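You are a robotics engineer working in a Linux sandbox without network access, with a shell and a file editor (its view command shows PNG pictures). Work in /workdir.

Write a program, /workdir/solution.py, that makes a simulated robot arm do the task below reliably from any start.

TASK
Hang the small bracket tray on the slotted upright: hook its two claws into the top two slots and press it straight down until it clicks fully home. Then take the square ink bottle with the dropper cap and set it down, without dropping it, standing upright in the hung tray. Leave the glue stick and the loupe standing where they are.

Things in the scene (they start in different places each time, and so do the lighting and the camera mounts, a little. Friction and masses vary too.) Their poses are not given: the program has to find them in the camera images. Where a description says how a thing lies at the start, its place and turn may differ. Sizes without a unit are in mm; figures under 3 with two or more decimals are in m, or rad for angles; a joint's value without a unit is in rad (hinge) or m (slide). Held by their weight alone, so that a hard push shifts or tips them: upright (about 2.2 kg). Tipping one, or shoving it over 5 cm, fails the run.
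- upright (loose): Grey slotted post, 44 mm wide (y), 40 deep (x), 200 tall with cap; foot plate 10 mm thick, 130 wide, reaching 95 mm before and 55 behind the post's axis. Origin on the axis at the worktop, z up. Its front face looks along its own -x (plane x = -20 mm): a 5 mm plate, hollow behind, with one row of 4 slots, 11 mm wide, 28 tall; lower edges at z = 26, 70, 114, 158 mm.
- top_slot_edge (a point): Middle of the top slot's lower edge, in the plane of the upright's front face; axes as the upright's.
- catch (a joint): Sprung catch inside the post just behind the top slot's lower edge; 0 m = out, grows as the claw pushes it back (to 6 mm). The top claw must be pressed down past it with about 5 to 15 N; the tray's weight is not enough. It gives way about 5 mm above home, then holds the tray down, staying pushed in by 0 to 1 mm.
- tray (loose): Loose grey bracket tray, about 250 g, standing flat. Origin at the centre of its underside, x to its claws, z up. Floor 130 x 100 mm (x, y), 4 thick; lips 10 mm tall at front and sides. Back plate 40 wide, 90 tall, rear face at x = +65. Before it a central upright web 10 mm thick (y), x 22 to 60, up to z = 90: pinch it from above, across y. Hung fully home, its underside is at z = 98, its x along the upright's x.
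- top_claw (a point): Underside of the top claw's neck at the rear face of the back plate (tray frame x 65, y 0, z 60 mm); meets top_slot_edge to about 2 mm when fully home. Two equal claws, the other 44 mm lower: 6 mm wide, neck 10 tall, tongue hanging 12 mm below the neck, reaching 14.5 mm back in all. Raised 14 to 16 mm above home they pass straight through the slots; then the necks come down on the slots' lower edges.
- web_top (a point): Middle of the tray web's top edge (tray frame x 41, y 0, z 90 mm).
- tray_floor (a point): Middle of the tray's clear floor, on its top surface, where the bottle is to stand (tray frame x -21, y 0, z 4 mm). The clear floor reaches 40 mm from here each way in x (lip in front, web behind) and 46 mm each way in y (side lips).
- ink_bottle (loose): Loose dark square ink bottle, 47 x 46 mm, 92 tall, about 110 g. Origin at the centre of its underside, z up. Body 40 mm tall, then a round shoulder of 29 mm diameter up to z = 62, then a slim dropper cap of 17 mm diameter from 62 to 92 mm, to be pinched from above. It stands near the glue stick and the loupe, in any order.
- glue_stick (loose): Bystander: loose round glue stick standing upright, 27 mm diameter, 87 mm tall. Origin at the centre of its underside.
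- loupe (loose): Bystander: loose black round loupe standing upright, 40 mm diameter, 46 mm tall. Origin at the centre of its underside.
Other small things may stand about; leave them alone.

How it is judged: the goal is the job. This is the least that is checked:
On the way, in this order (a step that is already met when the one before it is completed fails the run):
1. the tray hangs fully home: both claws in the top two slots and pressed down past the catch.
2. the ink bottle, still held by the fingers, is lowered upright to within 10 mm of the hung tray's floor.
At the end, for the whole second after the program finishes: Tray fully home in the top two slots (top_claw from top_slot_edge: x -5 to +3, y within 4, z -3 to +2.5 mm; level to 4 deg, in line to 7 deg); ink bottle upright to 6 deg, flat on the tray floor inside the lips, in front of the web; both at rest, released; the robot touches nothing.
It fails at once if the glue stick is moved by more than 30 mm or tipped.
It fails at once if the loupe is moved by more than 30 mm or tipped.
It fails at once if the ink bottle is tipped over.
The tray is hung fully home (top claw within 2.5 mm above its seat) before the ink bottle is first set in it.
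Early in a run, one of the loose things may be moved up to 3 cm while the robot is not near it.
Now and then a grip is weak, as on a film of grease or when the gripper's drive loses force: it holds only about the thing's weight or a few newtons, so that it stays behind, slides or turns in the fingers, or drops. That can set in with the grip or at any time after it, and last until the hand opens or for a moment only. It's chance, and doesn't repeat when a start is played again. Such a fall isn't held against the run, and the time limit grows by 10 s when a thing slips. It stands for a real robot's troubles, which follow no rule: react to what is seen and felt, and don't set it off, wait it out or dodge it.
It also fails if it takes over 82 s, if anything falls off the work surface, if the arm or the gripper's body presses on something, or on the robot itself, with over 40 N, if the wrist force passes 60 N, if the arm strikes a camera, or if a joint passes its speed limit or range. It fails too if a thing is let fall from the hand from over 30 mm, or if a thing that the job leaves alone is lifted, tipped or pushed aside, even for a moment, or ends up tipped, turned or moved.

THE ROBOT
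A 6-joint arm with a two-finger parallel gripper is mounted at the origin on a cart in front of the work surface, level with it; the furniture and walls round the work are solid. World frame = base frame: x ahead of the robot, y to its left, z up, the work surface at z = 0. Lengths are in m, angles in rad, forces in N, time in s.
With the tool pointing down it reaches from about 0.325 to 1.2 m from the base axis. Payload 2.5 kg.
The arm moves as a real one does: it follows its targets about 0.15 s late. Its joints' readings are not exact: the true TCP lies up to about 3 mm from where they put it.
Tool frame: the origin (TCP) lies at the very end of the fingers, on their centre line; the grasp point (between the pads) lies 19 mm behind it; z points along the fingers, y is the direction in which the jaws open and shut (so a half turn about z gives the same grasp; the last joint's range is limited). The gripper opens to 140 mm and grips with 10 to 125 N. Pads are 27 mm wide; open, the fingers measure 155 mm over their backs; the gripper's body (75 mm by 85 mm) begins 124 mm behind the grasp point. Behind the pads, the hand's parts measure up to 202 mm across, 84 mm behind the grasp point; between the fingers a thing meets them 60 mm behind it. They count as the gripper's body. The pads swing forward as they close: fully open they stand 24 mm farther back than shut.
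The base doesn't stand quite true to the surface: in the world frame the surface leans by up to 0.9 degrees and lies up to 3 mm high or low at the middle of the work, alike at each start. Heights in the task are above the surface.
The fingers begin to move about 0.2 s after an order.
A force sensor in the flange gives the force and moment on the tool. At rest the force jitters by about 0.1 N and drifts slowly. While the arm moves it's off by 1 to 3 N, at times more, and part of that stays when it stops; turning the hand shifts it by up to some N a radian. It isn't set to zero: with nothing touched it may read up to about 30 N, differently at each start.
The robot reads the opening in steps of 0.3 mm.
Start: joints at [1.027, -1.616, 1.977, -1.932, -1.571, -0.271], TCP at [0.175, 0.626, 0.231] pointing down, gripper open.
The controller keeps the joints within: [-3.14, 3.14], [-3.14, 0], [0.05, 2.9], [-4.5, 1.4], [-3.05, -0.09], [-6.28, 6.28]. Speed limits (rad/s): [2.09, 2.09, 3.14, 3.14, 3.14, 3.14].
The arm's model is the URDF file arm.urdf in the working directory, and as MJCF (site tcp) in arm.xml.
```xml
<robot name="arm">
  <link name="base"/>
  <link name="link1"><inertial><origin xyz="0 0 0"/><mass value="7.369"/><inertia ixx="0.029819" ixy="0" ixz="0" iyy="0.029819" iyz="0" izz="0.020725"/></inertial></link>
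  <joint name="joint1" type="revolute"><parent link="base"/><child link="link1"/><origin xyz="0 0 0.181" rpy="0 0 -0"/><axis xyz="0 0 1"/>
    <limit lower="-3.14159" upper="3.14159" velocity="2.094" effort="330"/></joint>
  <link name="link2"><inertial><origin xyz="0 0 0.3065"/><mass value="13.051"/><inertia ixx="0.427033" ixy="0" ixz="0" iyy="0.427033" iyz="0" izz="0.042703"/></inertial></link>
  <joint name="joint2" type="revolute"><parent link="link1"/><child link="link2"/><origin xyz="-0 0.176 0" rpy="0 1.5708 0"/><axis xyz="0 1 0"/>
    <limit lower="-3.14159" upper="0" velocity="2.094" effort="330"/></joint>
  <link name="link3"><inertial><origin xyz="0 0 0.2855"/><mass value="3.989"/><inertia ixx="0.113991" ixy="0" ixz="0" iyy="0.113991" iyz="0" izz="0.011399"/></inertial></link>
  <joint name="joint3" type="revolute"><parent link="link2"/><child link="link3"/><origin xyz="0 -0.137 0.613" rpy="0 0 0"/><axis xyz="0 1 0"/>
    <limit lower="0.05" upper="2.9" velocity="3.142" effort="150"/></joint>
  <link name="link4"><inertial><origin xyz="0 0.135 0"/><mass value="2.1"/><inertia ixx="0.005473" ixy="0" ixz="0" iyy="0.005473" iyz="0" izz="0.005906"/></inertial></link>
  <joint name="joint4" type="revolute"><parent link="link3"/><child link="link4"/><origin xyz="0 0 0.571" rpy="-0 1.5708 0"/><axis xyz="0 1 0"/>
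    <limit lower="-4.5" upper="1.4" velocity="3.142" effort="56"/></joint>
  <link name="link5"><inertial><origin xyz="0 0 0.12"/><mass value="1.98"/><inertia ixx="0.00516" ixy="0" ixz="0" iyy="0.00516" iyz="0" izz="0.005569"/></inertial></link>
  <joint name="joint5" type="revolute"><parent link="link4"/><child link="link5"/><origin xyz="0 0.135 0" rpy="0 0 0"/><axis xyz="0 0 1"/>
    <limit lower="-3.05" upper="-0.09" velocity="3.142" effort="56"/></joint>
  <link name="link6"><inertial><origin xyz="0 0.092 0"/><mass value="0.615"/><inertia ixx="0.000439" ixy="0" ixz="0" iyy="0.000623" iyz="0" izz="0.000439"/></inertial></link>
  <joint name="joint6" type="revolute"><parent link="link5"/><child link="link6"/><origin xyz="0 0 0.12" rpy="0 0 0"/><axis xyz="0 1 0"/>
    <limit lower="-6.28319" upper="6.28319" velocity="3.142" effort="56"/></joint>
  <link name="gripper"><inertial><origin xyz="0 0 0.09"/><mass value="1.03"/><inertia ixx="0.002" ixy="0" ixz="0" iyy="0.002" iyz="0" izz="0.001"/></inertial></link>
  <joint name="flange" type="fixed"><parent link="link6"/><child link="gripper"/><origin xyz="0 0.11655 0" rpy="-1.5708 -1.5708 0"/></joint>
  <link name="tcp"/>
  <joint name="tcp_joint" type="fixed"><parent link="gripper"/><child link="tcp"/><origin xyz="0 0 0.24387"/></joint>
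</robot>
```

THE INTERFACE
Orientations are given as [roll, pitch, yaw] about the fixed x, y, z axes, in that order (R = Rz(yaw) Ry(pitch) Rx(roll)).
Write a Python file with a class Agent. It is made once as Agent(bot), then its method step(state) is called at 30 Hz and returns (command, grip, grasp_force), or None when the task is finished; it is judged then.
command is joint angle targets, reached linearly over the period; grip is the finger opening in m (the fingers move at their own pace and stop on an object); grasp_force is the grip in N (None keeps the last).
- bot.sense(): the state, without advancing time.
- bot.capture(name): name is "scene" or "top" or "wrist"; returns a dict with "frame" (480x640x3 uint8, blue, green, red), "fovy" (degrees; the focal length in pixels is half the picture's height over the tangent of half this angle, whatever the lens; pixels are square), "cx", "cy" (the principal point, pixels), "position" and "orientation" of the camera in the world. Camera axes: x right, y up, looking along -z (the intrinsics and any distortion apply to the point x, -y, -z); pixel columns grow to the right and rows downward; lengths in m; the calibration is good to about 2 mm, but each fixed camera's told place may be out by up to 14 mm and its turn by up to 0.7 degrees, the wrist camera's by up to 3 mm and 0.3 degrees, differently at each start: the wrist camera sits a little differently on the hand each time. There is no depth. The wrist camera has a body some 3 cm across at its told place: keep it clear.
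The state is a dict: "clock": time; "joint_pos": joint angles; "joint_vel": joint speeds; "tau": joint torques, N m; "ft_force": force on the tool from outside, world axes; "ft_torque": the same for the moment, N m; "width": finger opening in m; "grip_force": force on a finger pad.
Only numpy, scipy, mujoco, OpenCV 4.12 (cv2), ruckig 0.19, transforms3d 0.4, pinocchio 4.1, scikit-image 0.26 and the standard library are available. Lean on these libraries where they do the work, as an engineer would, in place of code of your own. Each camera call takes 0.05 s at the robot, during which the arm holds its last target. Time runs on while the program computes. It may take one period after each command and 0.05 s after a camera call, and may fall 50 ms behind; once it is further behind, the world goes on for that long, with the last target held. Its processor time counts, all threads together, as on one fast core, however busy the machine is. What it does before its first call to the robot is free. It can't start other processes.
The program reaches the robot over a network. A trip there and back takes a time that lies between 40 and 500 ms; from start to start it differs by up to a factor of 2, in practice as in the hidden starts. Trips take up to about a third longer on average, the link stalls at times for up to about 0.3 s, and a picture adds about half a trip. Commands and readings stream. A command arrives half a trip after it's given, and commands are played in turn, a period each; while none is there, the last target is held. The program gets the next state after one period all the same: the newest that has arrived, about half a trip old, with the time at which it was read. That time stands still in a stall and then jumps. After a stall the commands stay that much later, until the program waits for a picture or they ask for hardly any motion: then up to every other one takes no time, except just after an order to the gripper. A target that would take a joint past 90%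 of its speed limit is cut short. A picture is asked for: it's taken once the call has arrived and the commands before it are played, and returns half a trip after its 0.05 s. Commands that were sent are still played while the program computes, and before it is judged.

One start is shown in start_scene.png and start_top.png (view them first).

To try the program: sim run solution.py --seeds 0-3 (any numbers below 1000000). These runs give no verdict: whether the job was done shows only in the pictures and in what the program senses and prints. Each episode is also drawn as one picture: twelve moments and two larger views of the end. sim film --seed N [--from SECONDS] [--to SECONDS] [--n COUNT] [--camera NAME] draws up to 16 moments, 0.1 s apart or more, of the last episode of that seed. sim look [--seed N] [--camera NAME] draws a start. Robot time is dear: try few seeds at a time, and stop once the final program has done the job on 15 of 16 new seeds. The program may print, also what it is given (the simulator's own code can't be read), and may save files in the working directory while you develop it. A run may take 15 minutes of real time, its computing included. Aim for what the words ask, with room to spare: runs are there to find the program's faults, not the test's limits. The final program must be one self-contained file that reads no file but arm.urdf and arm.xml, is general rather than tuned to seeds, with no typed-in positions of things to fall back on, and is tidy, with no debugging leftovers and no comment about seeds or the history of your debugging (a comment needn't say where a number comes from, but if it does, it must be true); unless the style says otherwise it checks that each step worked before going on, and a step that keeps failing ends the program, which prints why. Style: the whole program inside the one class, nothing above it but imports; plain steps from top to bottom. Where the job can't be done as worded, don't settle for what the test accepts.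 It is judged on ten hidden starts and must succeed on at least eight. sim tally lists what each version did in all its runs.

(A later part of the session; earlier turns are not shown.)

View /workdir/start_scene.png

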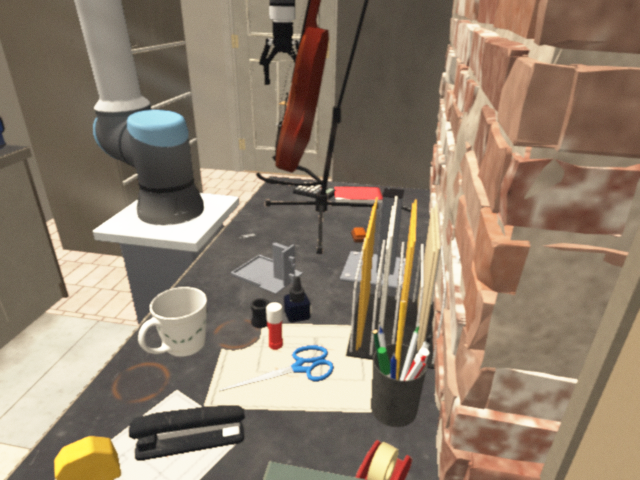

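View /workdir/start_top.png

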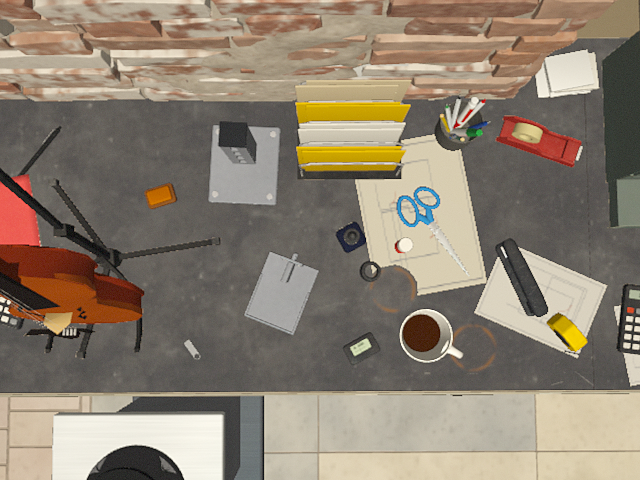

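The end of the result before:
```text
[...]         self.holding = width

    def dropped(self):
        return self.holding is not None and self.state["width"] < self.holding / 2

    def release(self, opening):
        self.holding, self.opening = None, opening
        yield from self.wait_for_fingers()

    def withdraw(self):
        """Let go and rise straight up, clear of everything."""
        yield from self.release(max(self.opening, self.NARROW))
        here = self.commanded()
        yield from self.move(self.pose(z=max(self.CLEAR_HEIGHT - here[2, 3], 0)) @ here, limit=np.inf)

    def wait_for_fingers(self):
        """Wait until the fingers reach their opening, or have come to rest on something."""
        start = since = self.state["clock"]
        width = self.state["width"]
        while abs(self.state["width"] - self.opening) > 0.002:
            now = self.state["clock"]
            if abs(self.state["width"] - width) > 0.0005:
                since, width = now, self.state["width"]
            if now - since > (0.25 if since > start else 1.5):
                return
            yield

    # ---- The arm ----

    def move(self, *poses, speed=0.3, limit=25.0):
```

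```bash
cd /workdir; sim run solution.py --seeds 100-107
```

```text
seed 100: ran (54.78 s, 0.41 s of it while the program computed)
  peaks (forces smoothed over 0.04 s; joint_speed as a share of its limit): {'wrist_N': 33.08, 'joint_speed': 0.77}
  printed:
    15.7 s, hang_tray: the tray has slipped in the fingers.
    Done: the tray hangs home and the ink bottle stands in it.
seed 101: ran (41.44 s, 0.37 s of it while the program computed)
  peaks (forces smoothed over 0.04 s; joint_speed as a share of its limit): {'wrist_N': 29.27, 'joint_speed': 0.77}
  printed:
    Done: the tray hangs home and the ink bottle stands in it.
seed 102: ran (40.68 s, 0.42 s of it while the program computed)
  peaks (forces smoothed over 0.04 s; joint_speed as a share of its limit): {'wrist_N': 27.8, 'joint_speed': 0.77}
  printed:
    Done: the tray hangs home and the ink bottle stands in it.
seed 103: ran (41.43 s, 0.48 s of it while the program computed)
  peaks (forces smoothed over 0.04 s; joint_speed as a share of its limit): {'wrist_N': 27.7, 'joint_speed': 0.77}
  printed:
    Done: the tray hangs home and the ink bottle stands in it.
seed 104: ran (52.7 s, 0.42 s of it while the program computed)
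  peaks (forces smoothed over 0.04 s; joint_speed as a share of its limit): {'wrist_N': 29.23, 'joint_speed': 0.77}
  printed:
    12.5 s, hang_tray: the upright has been moved.
    Done: the tray hangs home and the ink bottle stands in it.
seed 105: ran (45.26 s, 0.47 s of it while the program computed)
  peaks (forces smoothed over 0.04 s; joint_speed as a share of its limit): {'wrist_N': 29.98, 'joint_speed': 0.77}
  printed:
    Done: the tray hangs home and the ink bottle stands in it.
seed 106: ran (40.82 s, 0.5 s of it while the program computed)
  peaks (forces smoothed over 0.04 s; joint_speed as a share of its limit): {'wrist_N': 27.69, 'joint_speed': 0.77}
  printed:
    Done: the tray hangs home and the ink bottle stands in it.
seed 107: ran (55.59 s, 0.47 s of it while the program computed)
  peaks (forces smoothed over 0.04 s; joint_speed as a share of its limit): {'wrist_N': 31.1, 'joint_speed': 0.77}
  printed:
    16.8 s, hang_tray: the tray has slipped in the fingers.
    Done: the tray hangs home and the ink bottle stands in it.
seed 100 drawn, picture: /workdir/pics/film_46_100.png
seed 101 drawn, picture: /workdir/pics/film_46_101.png
seed 102 drawn, picture: /workdir/pics/film_46_102.png
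seed 103 drawn, picture: /workdir/pics/film_46_103.png
seed 104 drawn, picture: /workdir/pics/film_46_104.png
seed 105 drawn, picture: /workdir/pics/film_46_105.png
seed 106 drawn, picture: /workdir/pics/film_46_106.png
seed 107 drawn, picture: /workdir/pics/film_46_107.png
8 run
```

```bash
cd /workdir; sim run solution.py --seeds 108-115; python3 -c "
import cv2,glob,numpy as np
for k,r in enumerate((range(100,108),range(108,116))):
    I=[]
    for s in r:
        f=cv2.imread(glob.glob(f'pics/film_*_{s}.png')[-1]); a=np.hstack([f[675:1035,140:480],f[745:1105,760:1020],cv2.resize(f[500:620,1000:1120],(360,360),interpolation=cv2.INTER_CUBIC)]); a=(255*(a/255)**.65).astype(np.uint8); cv2.putText(a,str(s),(5,25),0,.8,(0,255,255),2); I.append(a)
    cv2.imwrite(f'e{k}.png',np.vstack([np.hstack(I[i:i+2]) for i in range(0,8,2)]))"
```

View /workdir/e0.png

View /workdir/e1.png

```text
seed 108: ran (47.92 s, 0.56 s of it while the program computed)
  peaks (forces smoothed over 0.04 s; joint_speed as a share of its limit): {'wrist_N': 29.24, 'joint_speed': 0.77}
  printed:
    12.0 s, hang_tray: the upright has been moved.
    Done: the tray hangs home and the ink bottle stands in it.
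seed 109: ran (69.41 s, 0.51 s of it while the program computed)
  peaks (forces smoothed over 0.04 s; joint_speed as a share of its limit): {'wrist_N': 27.79, 'joint_speed': 0.77}
  printed:
    12.9 s, hang_tray: the upright has been moved.
    27.0 s, hang_tray: the tray has slipped in the fingers.
    Done: the tray hangs home and the ink bottle stands in it.
seed 110: ran (53.58 s, 0.53 s of it while the program computed)
  peaks (forces smoothed over 0.04 s; joint_speed as a share of its limit): {'wrist_N': 31.33, 'joint_speed': 0.77}
  printed:
    12.7 s, hang_tray: the upright has been moved.
    Done: the tray hangs home and the ink bottle stands in it.
seed 111: ran (70.28 s, 0.47 s of it while the program computed)
  peaks (forces smoothed over 0.04 s; joint_speed as a share of its limit): {'wrist_N': 32.02, 'joint_speed': 0.77}
  printed:
    17.0 s, hang_tray: it slipped out of the fingers.
    29.1 s, hang_tray: the tray has slipped in the fingers.
    Done: the tray hangs home and the ink bottle stands in it.
seed 112: ran (39.93 s, 0.63 s of it while the program computed)
  peaks (forces smoothed over 0.04 s; joint_speed as a share of its limit): {'wrist_N': 28.69, 'joint_speed': 0.77}
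  printed:
    Done: the tray hangs home and the ink bottle stands in it.
seed 113: ran (40.63 s, 0.7 s of it while the program computed)
  peaks (forces smoothed over 0.04 s; joint_speed as a share of its limit): {'wrist_N': 27.82, 'joint_speed': 0.77}
  printed:
    Done: the tray hangs home and the ink bottle stands in it.
seed 114: ran (48.31 s, 0.5 s of it while the program computed)
  peaks (forces smoothed over 0.04 s; joint_speed as a share of its limit): {'wrist_N': 29.88, 'joint_speed': 0.77}
  printed:
    11.9 s, hang_tray: the upright has been moved.
    Done: the tray hangs home and the ink bottle stands in it.
seed 115: ran (49.2 s, 0.45 s of it while the program computed)
  peaks (forces smoothed over 0.04 s; joint_speed as a share of its limit): {'wrist_N': 28.56, 'joint_speed': 0.77}
  printed:
    11.9 s, hang_tray: the upright has been moved.
    Done: the tray hangs home and the ink bottle stands in it.
seed 108 drawn, picture: /workdir/pics/film_54_108.png
seed 109 drawn, picture: /workdir/pics/film_54_109.png
seed 110 drawn, picture: /workdir/pics/film_54_110.png
seed 111 drawn, picture: /workdir/pics/film_54_111.png
seed 112 drawn, picture: /workdir/pics/film_54_112.png
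seed 113 drawn, picture: /workdir/pics/film_54_113.png
seed 114 drawn, picture: /workdir/pics/film_54_114.png
seed 115 drawn, picture: /workdir/pics/film_54_115.png
8 run
```

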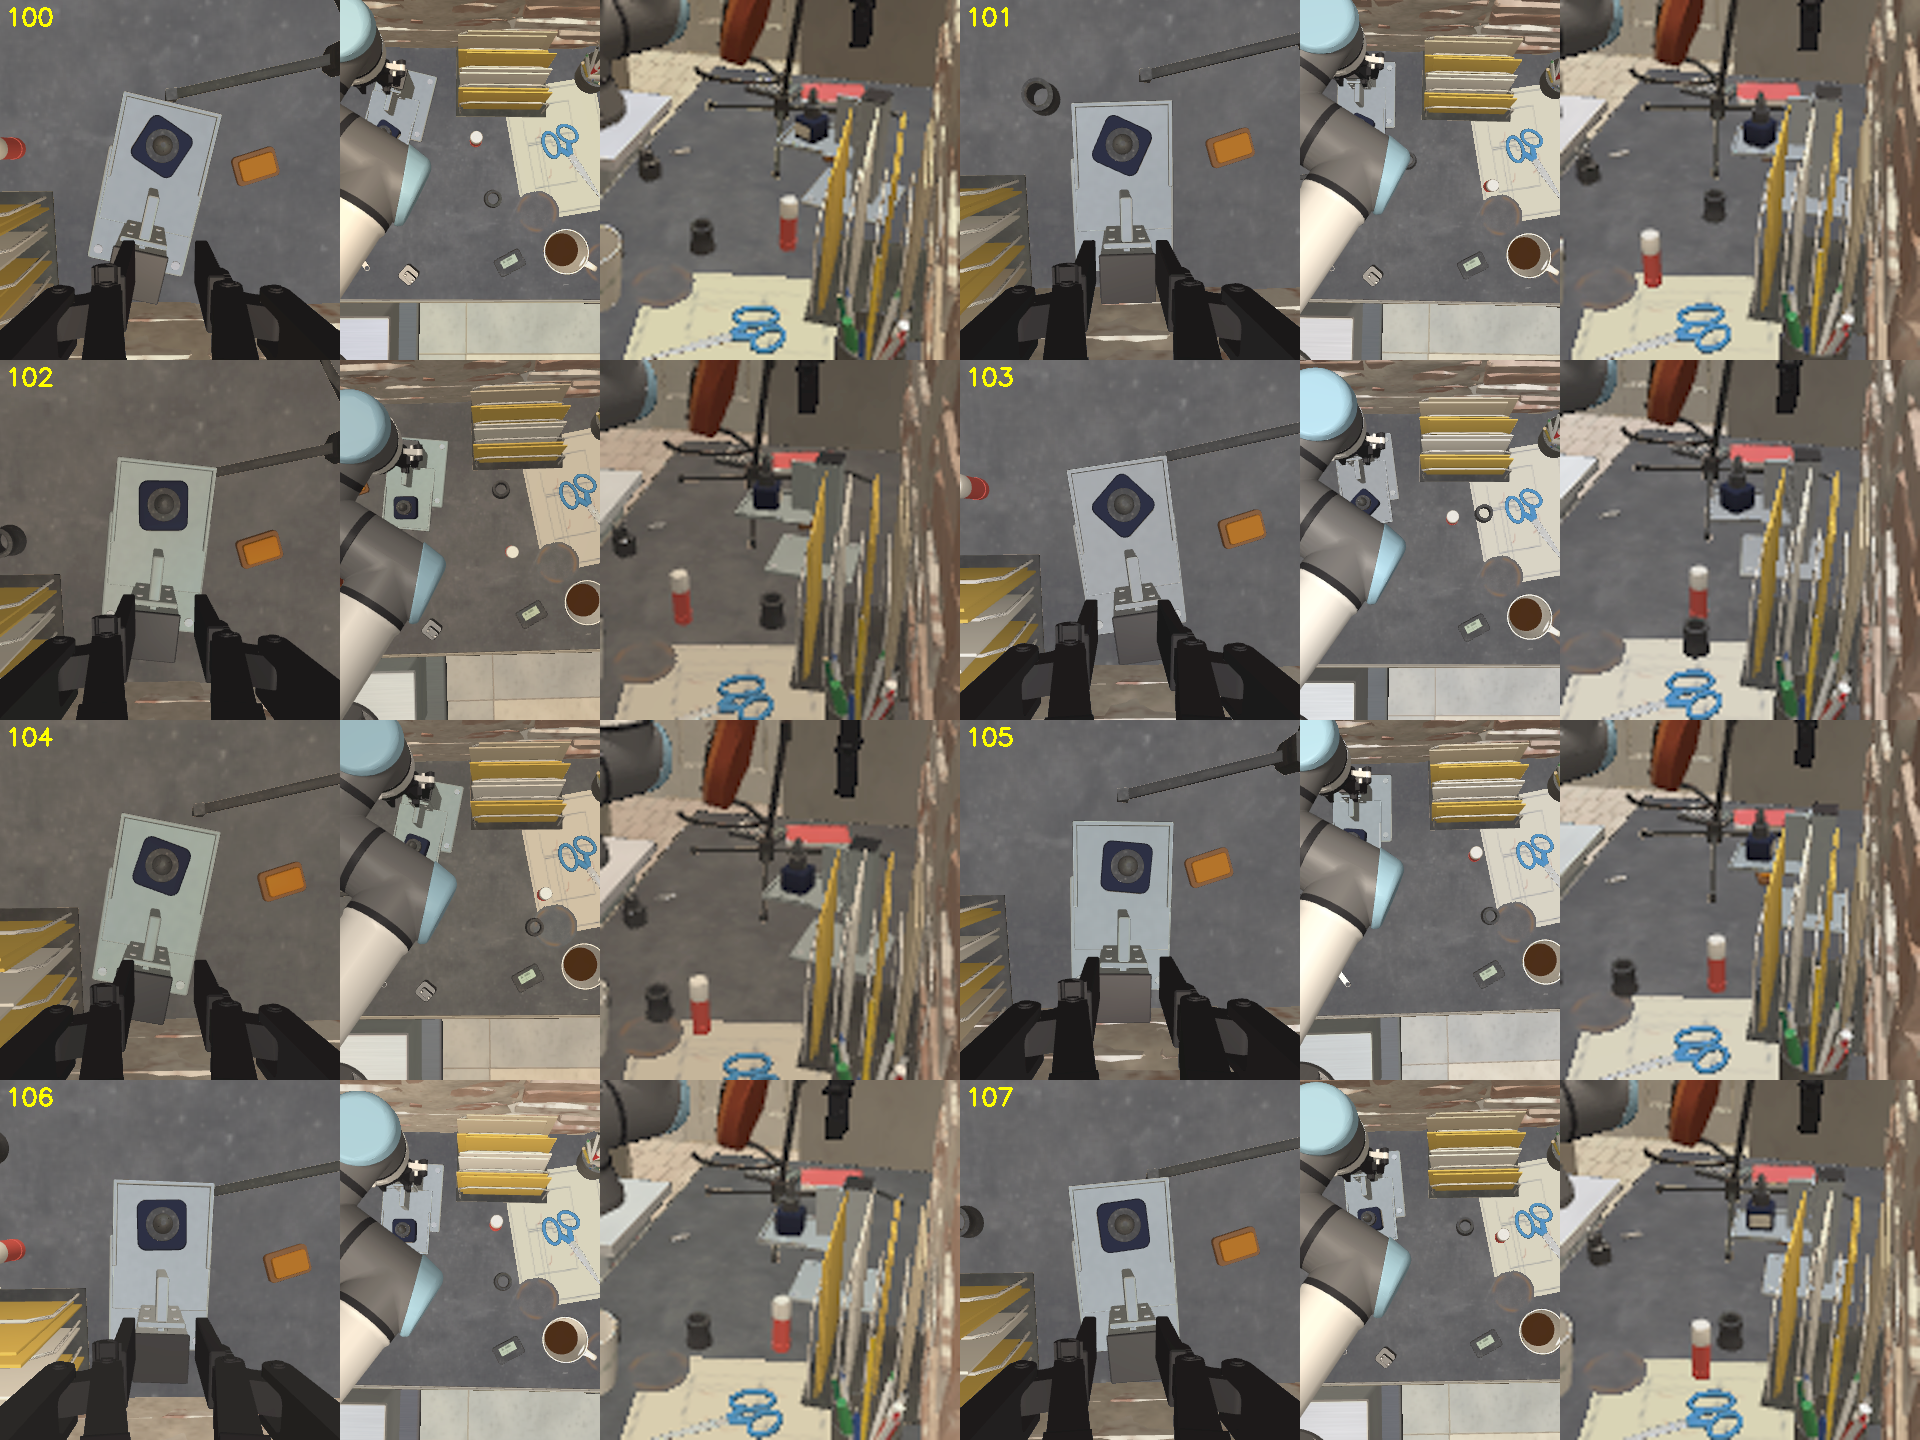

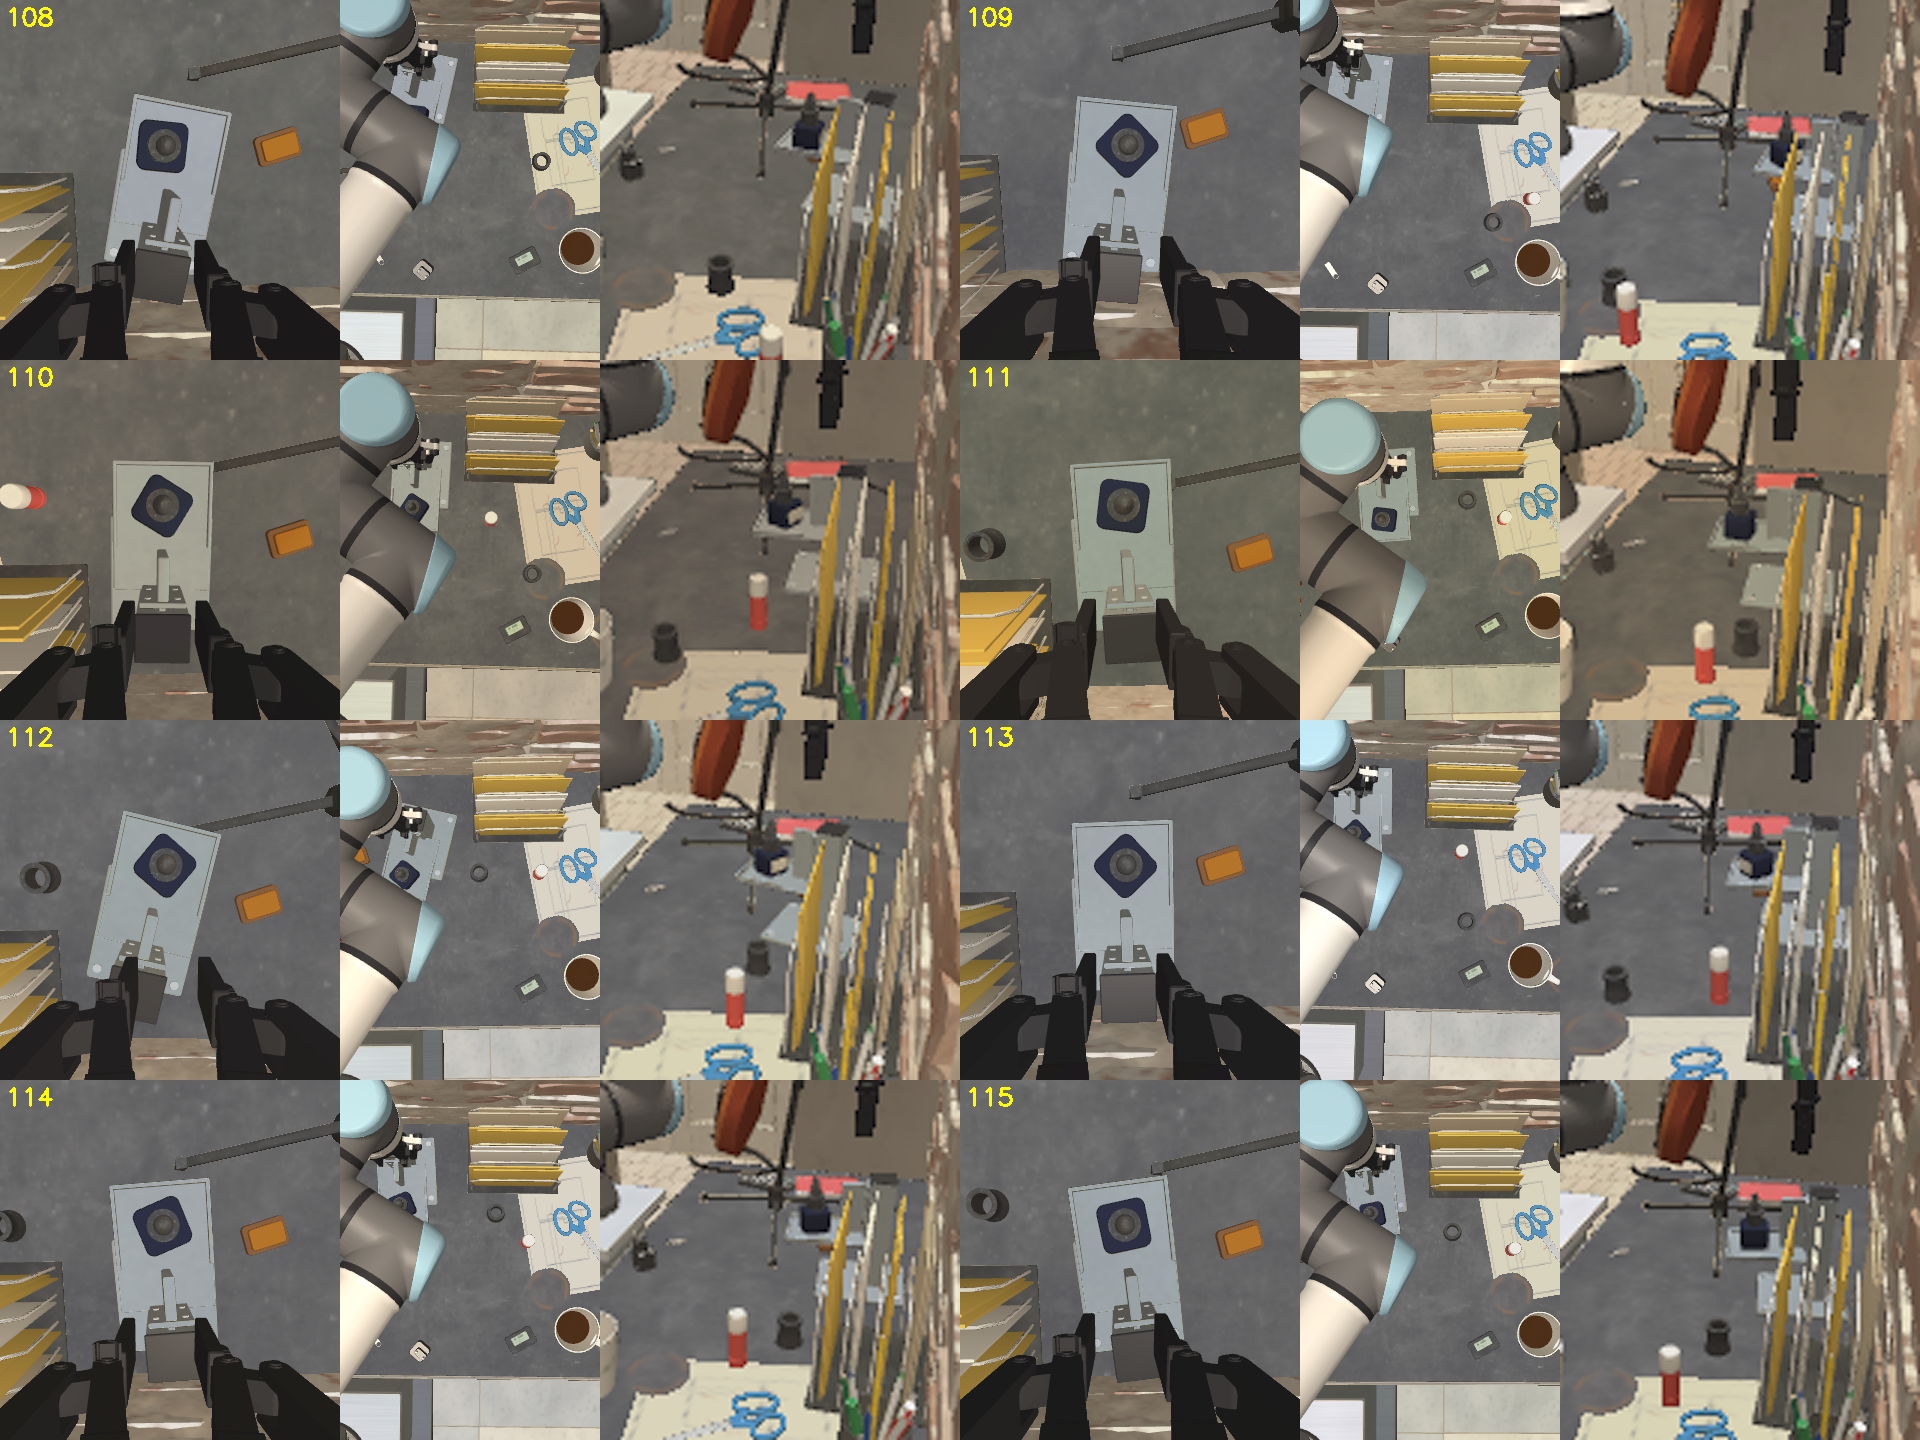

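```bash
cd /workdir; a=$(sim film --seed 108 --from 36 --to 47 --n 16 --camera wrist | cut -d' ' -f2); cp $a e0.png; a=$(sim film --seed 111 --from 16 --to 17.6 --n 9 --camera scene| cut -d' ' -f2); cp $a e1.png; sim tally | tail -25
```

View /workdir/e0.png

View /workdir/e1.png

```text
versions 1-7: 18 runs
version 8, dev.py: 2 runs, on seeds 9,11; peak wrist force 60 N, highest fall 10 mm, largest shift of a thing to be left alone 0 mm
version 9, dev.py: 1 runs, on seeds 9; peak wrist force 47 N, highest fall 1 mm, largest shift of a thing to be left alone 0 mm
version 10, dev.py: 8 runs, on seeds 9,13-19; peak wrist force 60 N, highest fall 0 mm, largest shift of a thing to be left alone 0 mm
version 11, dev.py: 2 runs, on seeds 9,14; peak wrist force 53 N, highest fall 0 mm, largest shift of a thing to be left alone 0 mm
version 12, devA.py: 1 runs, on seeds 3; peak wrist force 49 N, highest fall 1 mm, largest shift of a thing to be left alone 0 mm
version 13, devB.py: 1 runs, on seeds 0; peak wrist force 29 N, highest fall 0 mm, largest shift of a thing to be left alone 0 mm
version 14, devA.py: 1 runs, on seeds 3; peak wrist force 36 N, highest fall 1 mm, largest shift of a thing to be left alone 0 mm
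version 15, devB.py: 1 runs, on seeds 0; peak wrist force 27 N, highest fall 0 mm, largest shift of a thing to be left alone 0 mm
version 16, devB.py: 1 runs, on seeds 3; peak wrist force 34 N, highest fall 2 mm, largest shift of a thing to be left alone 0 mm
version 17, dev.py: 1 runs, on seeds 9; peak wrist force 44 N, highest fall 0 mm, largest shift of a thing to be left alone 0 mm
version 18, devA.py: 1 runs, on seeds 6; peak wrist force 29 N, highest fall 0 mm, largest shift of a thing to be left alone 0 mm
version 19, solution.py as it stands: 16 runs, on seeds 100-115; peak wrist force 33 N, highest fall 5 mm, largest shift of a thing to be left alone 0 mm
```

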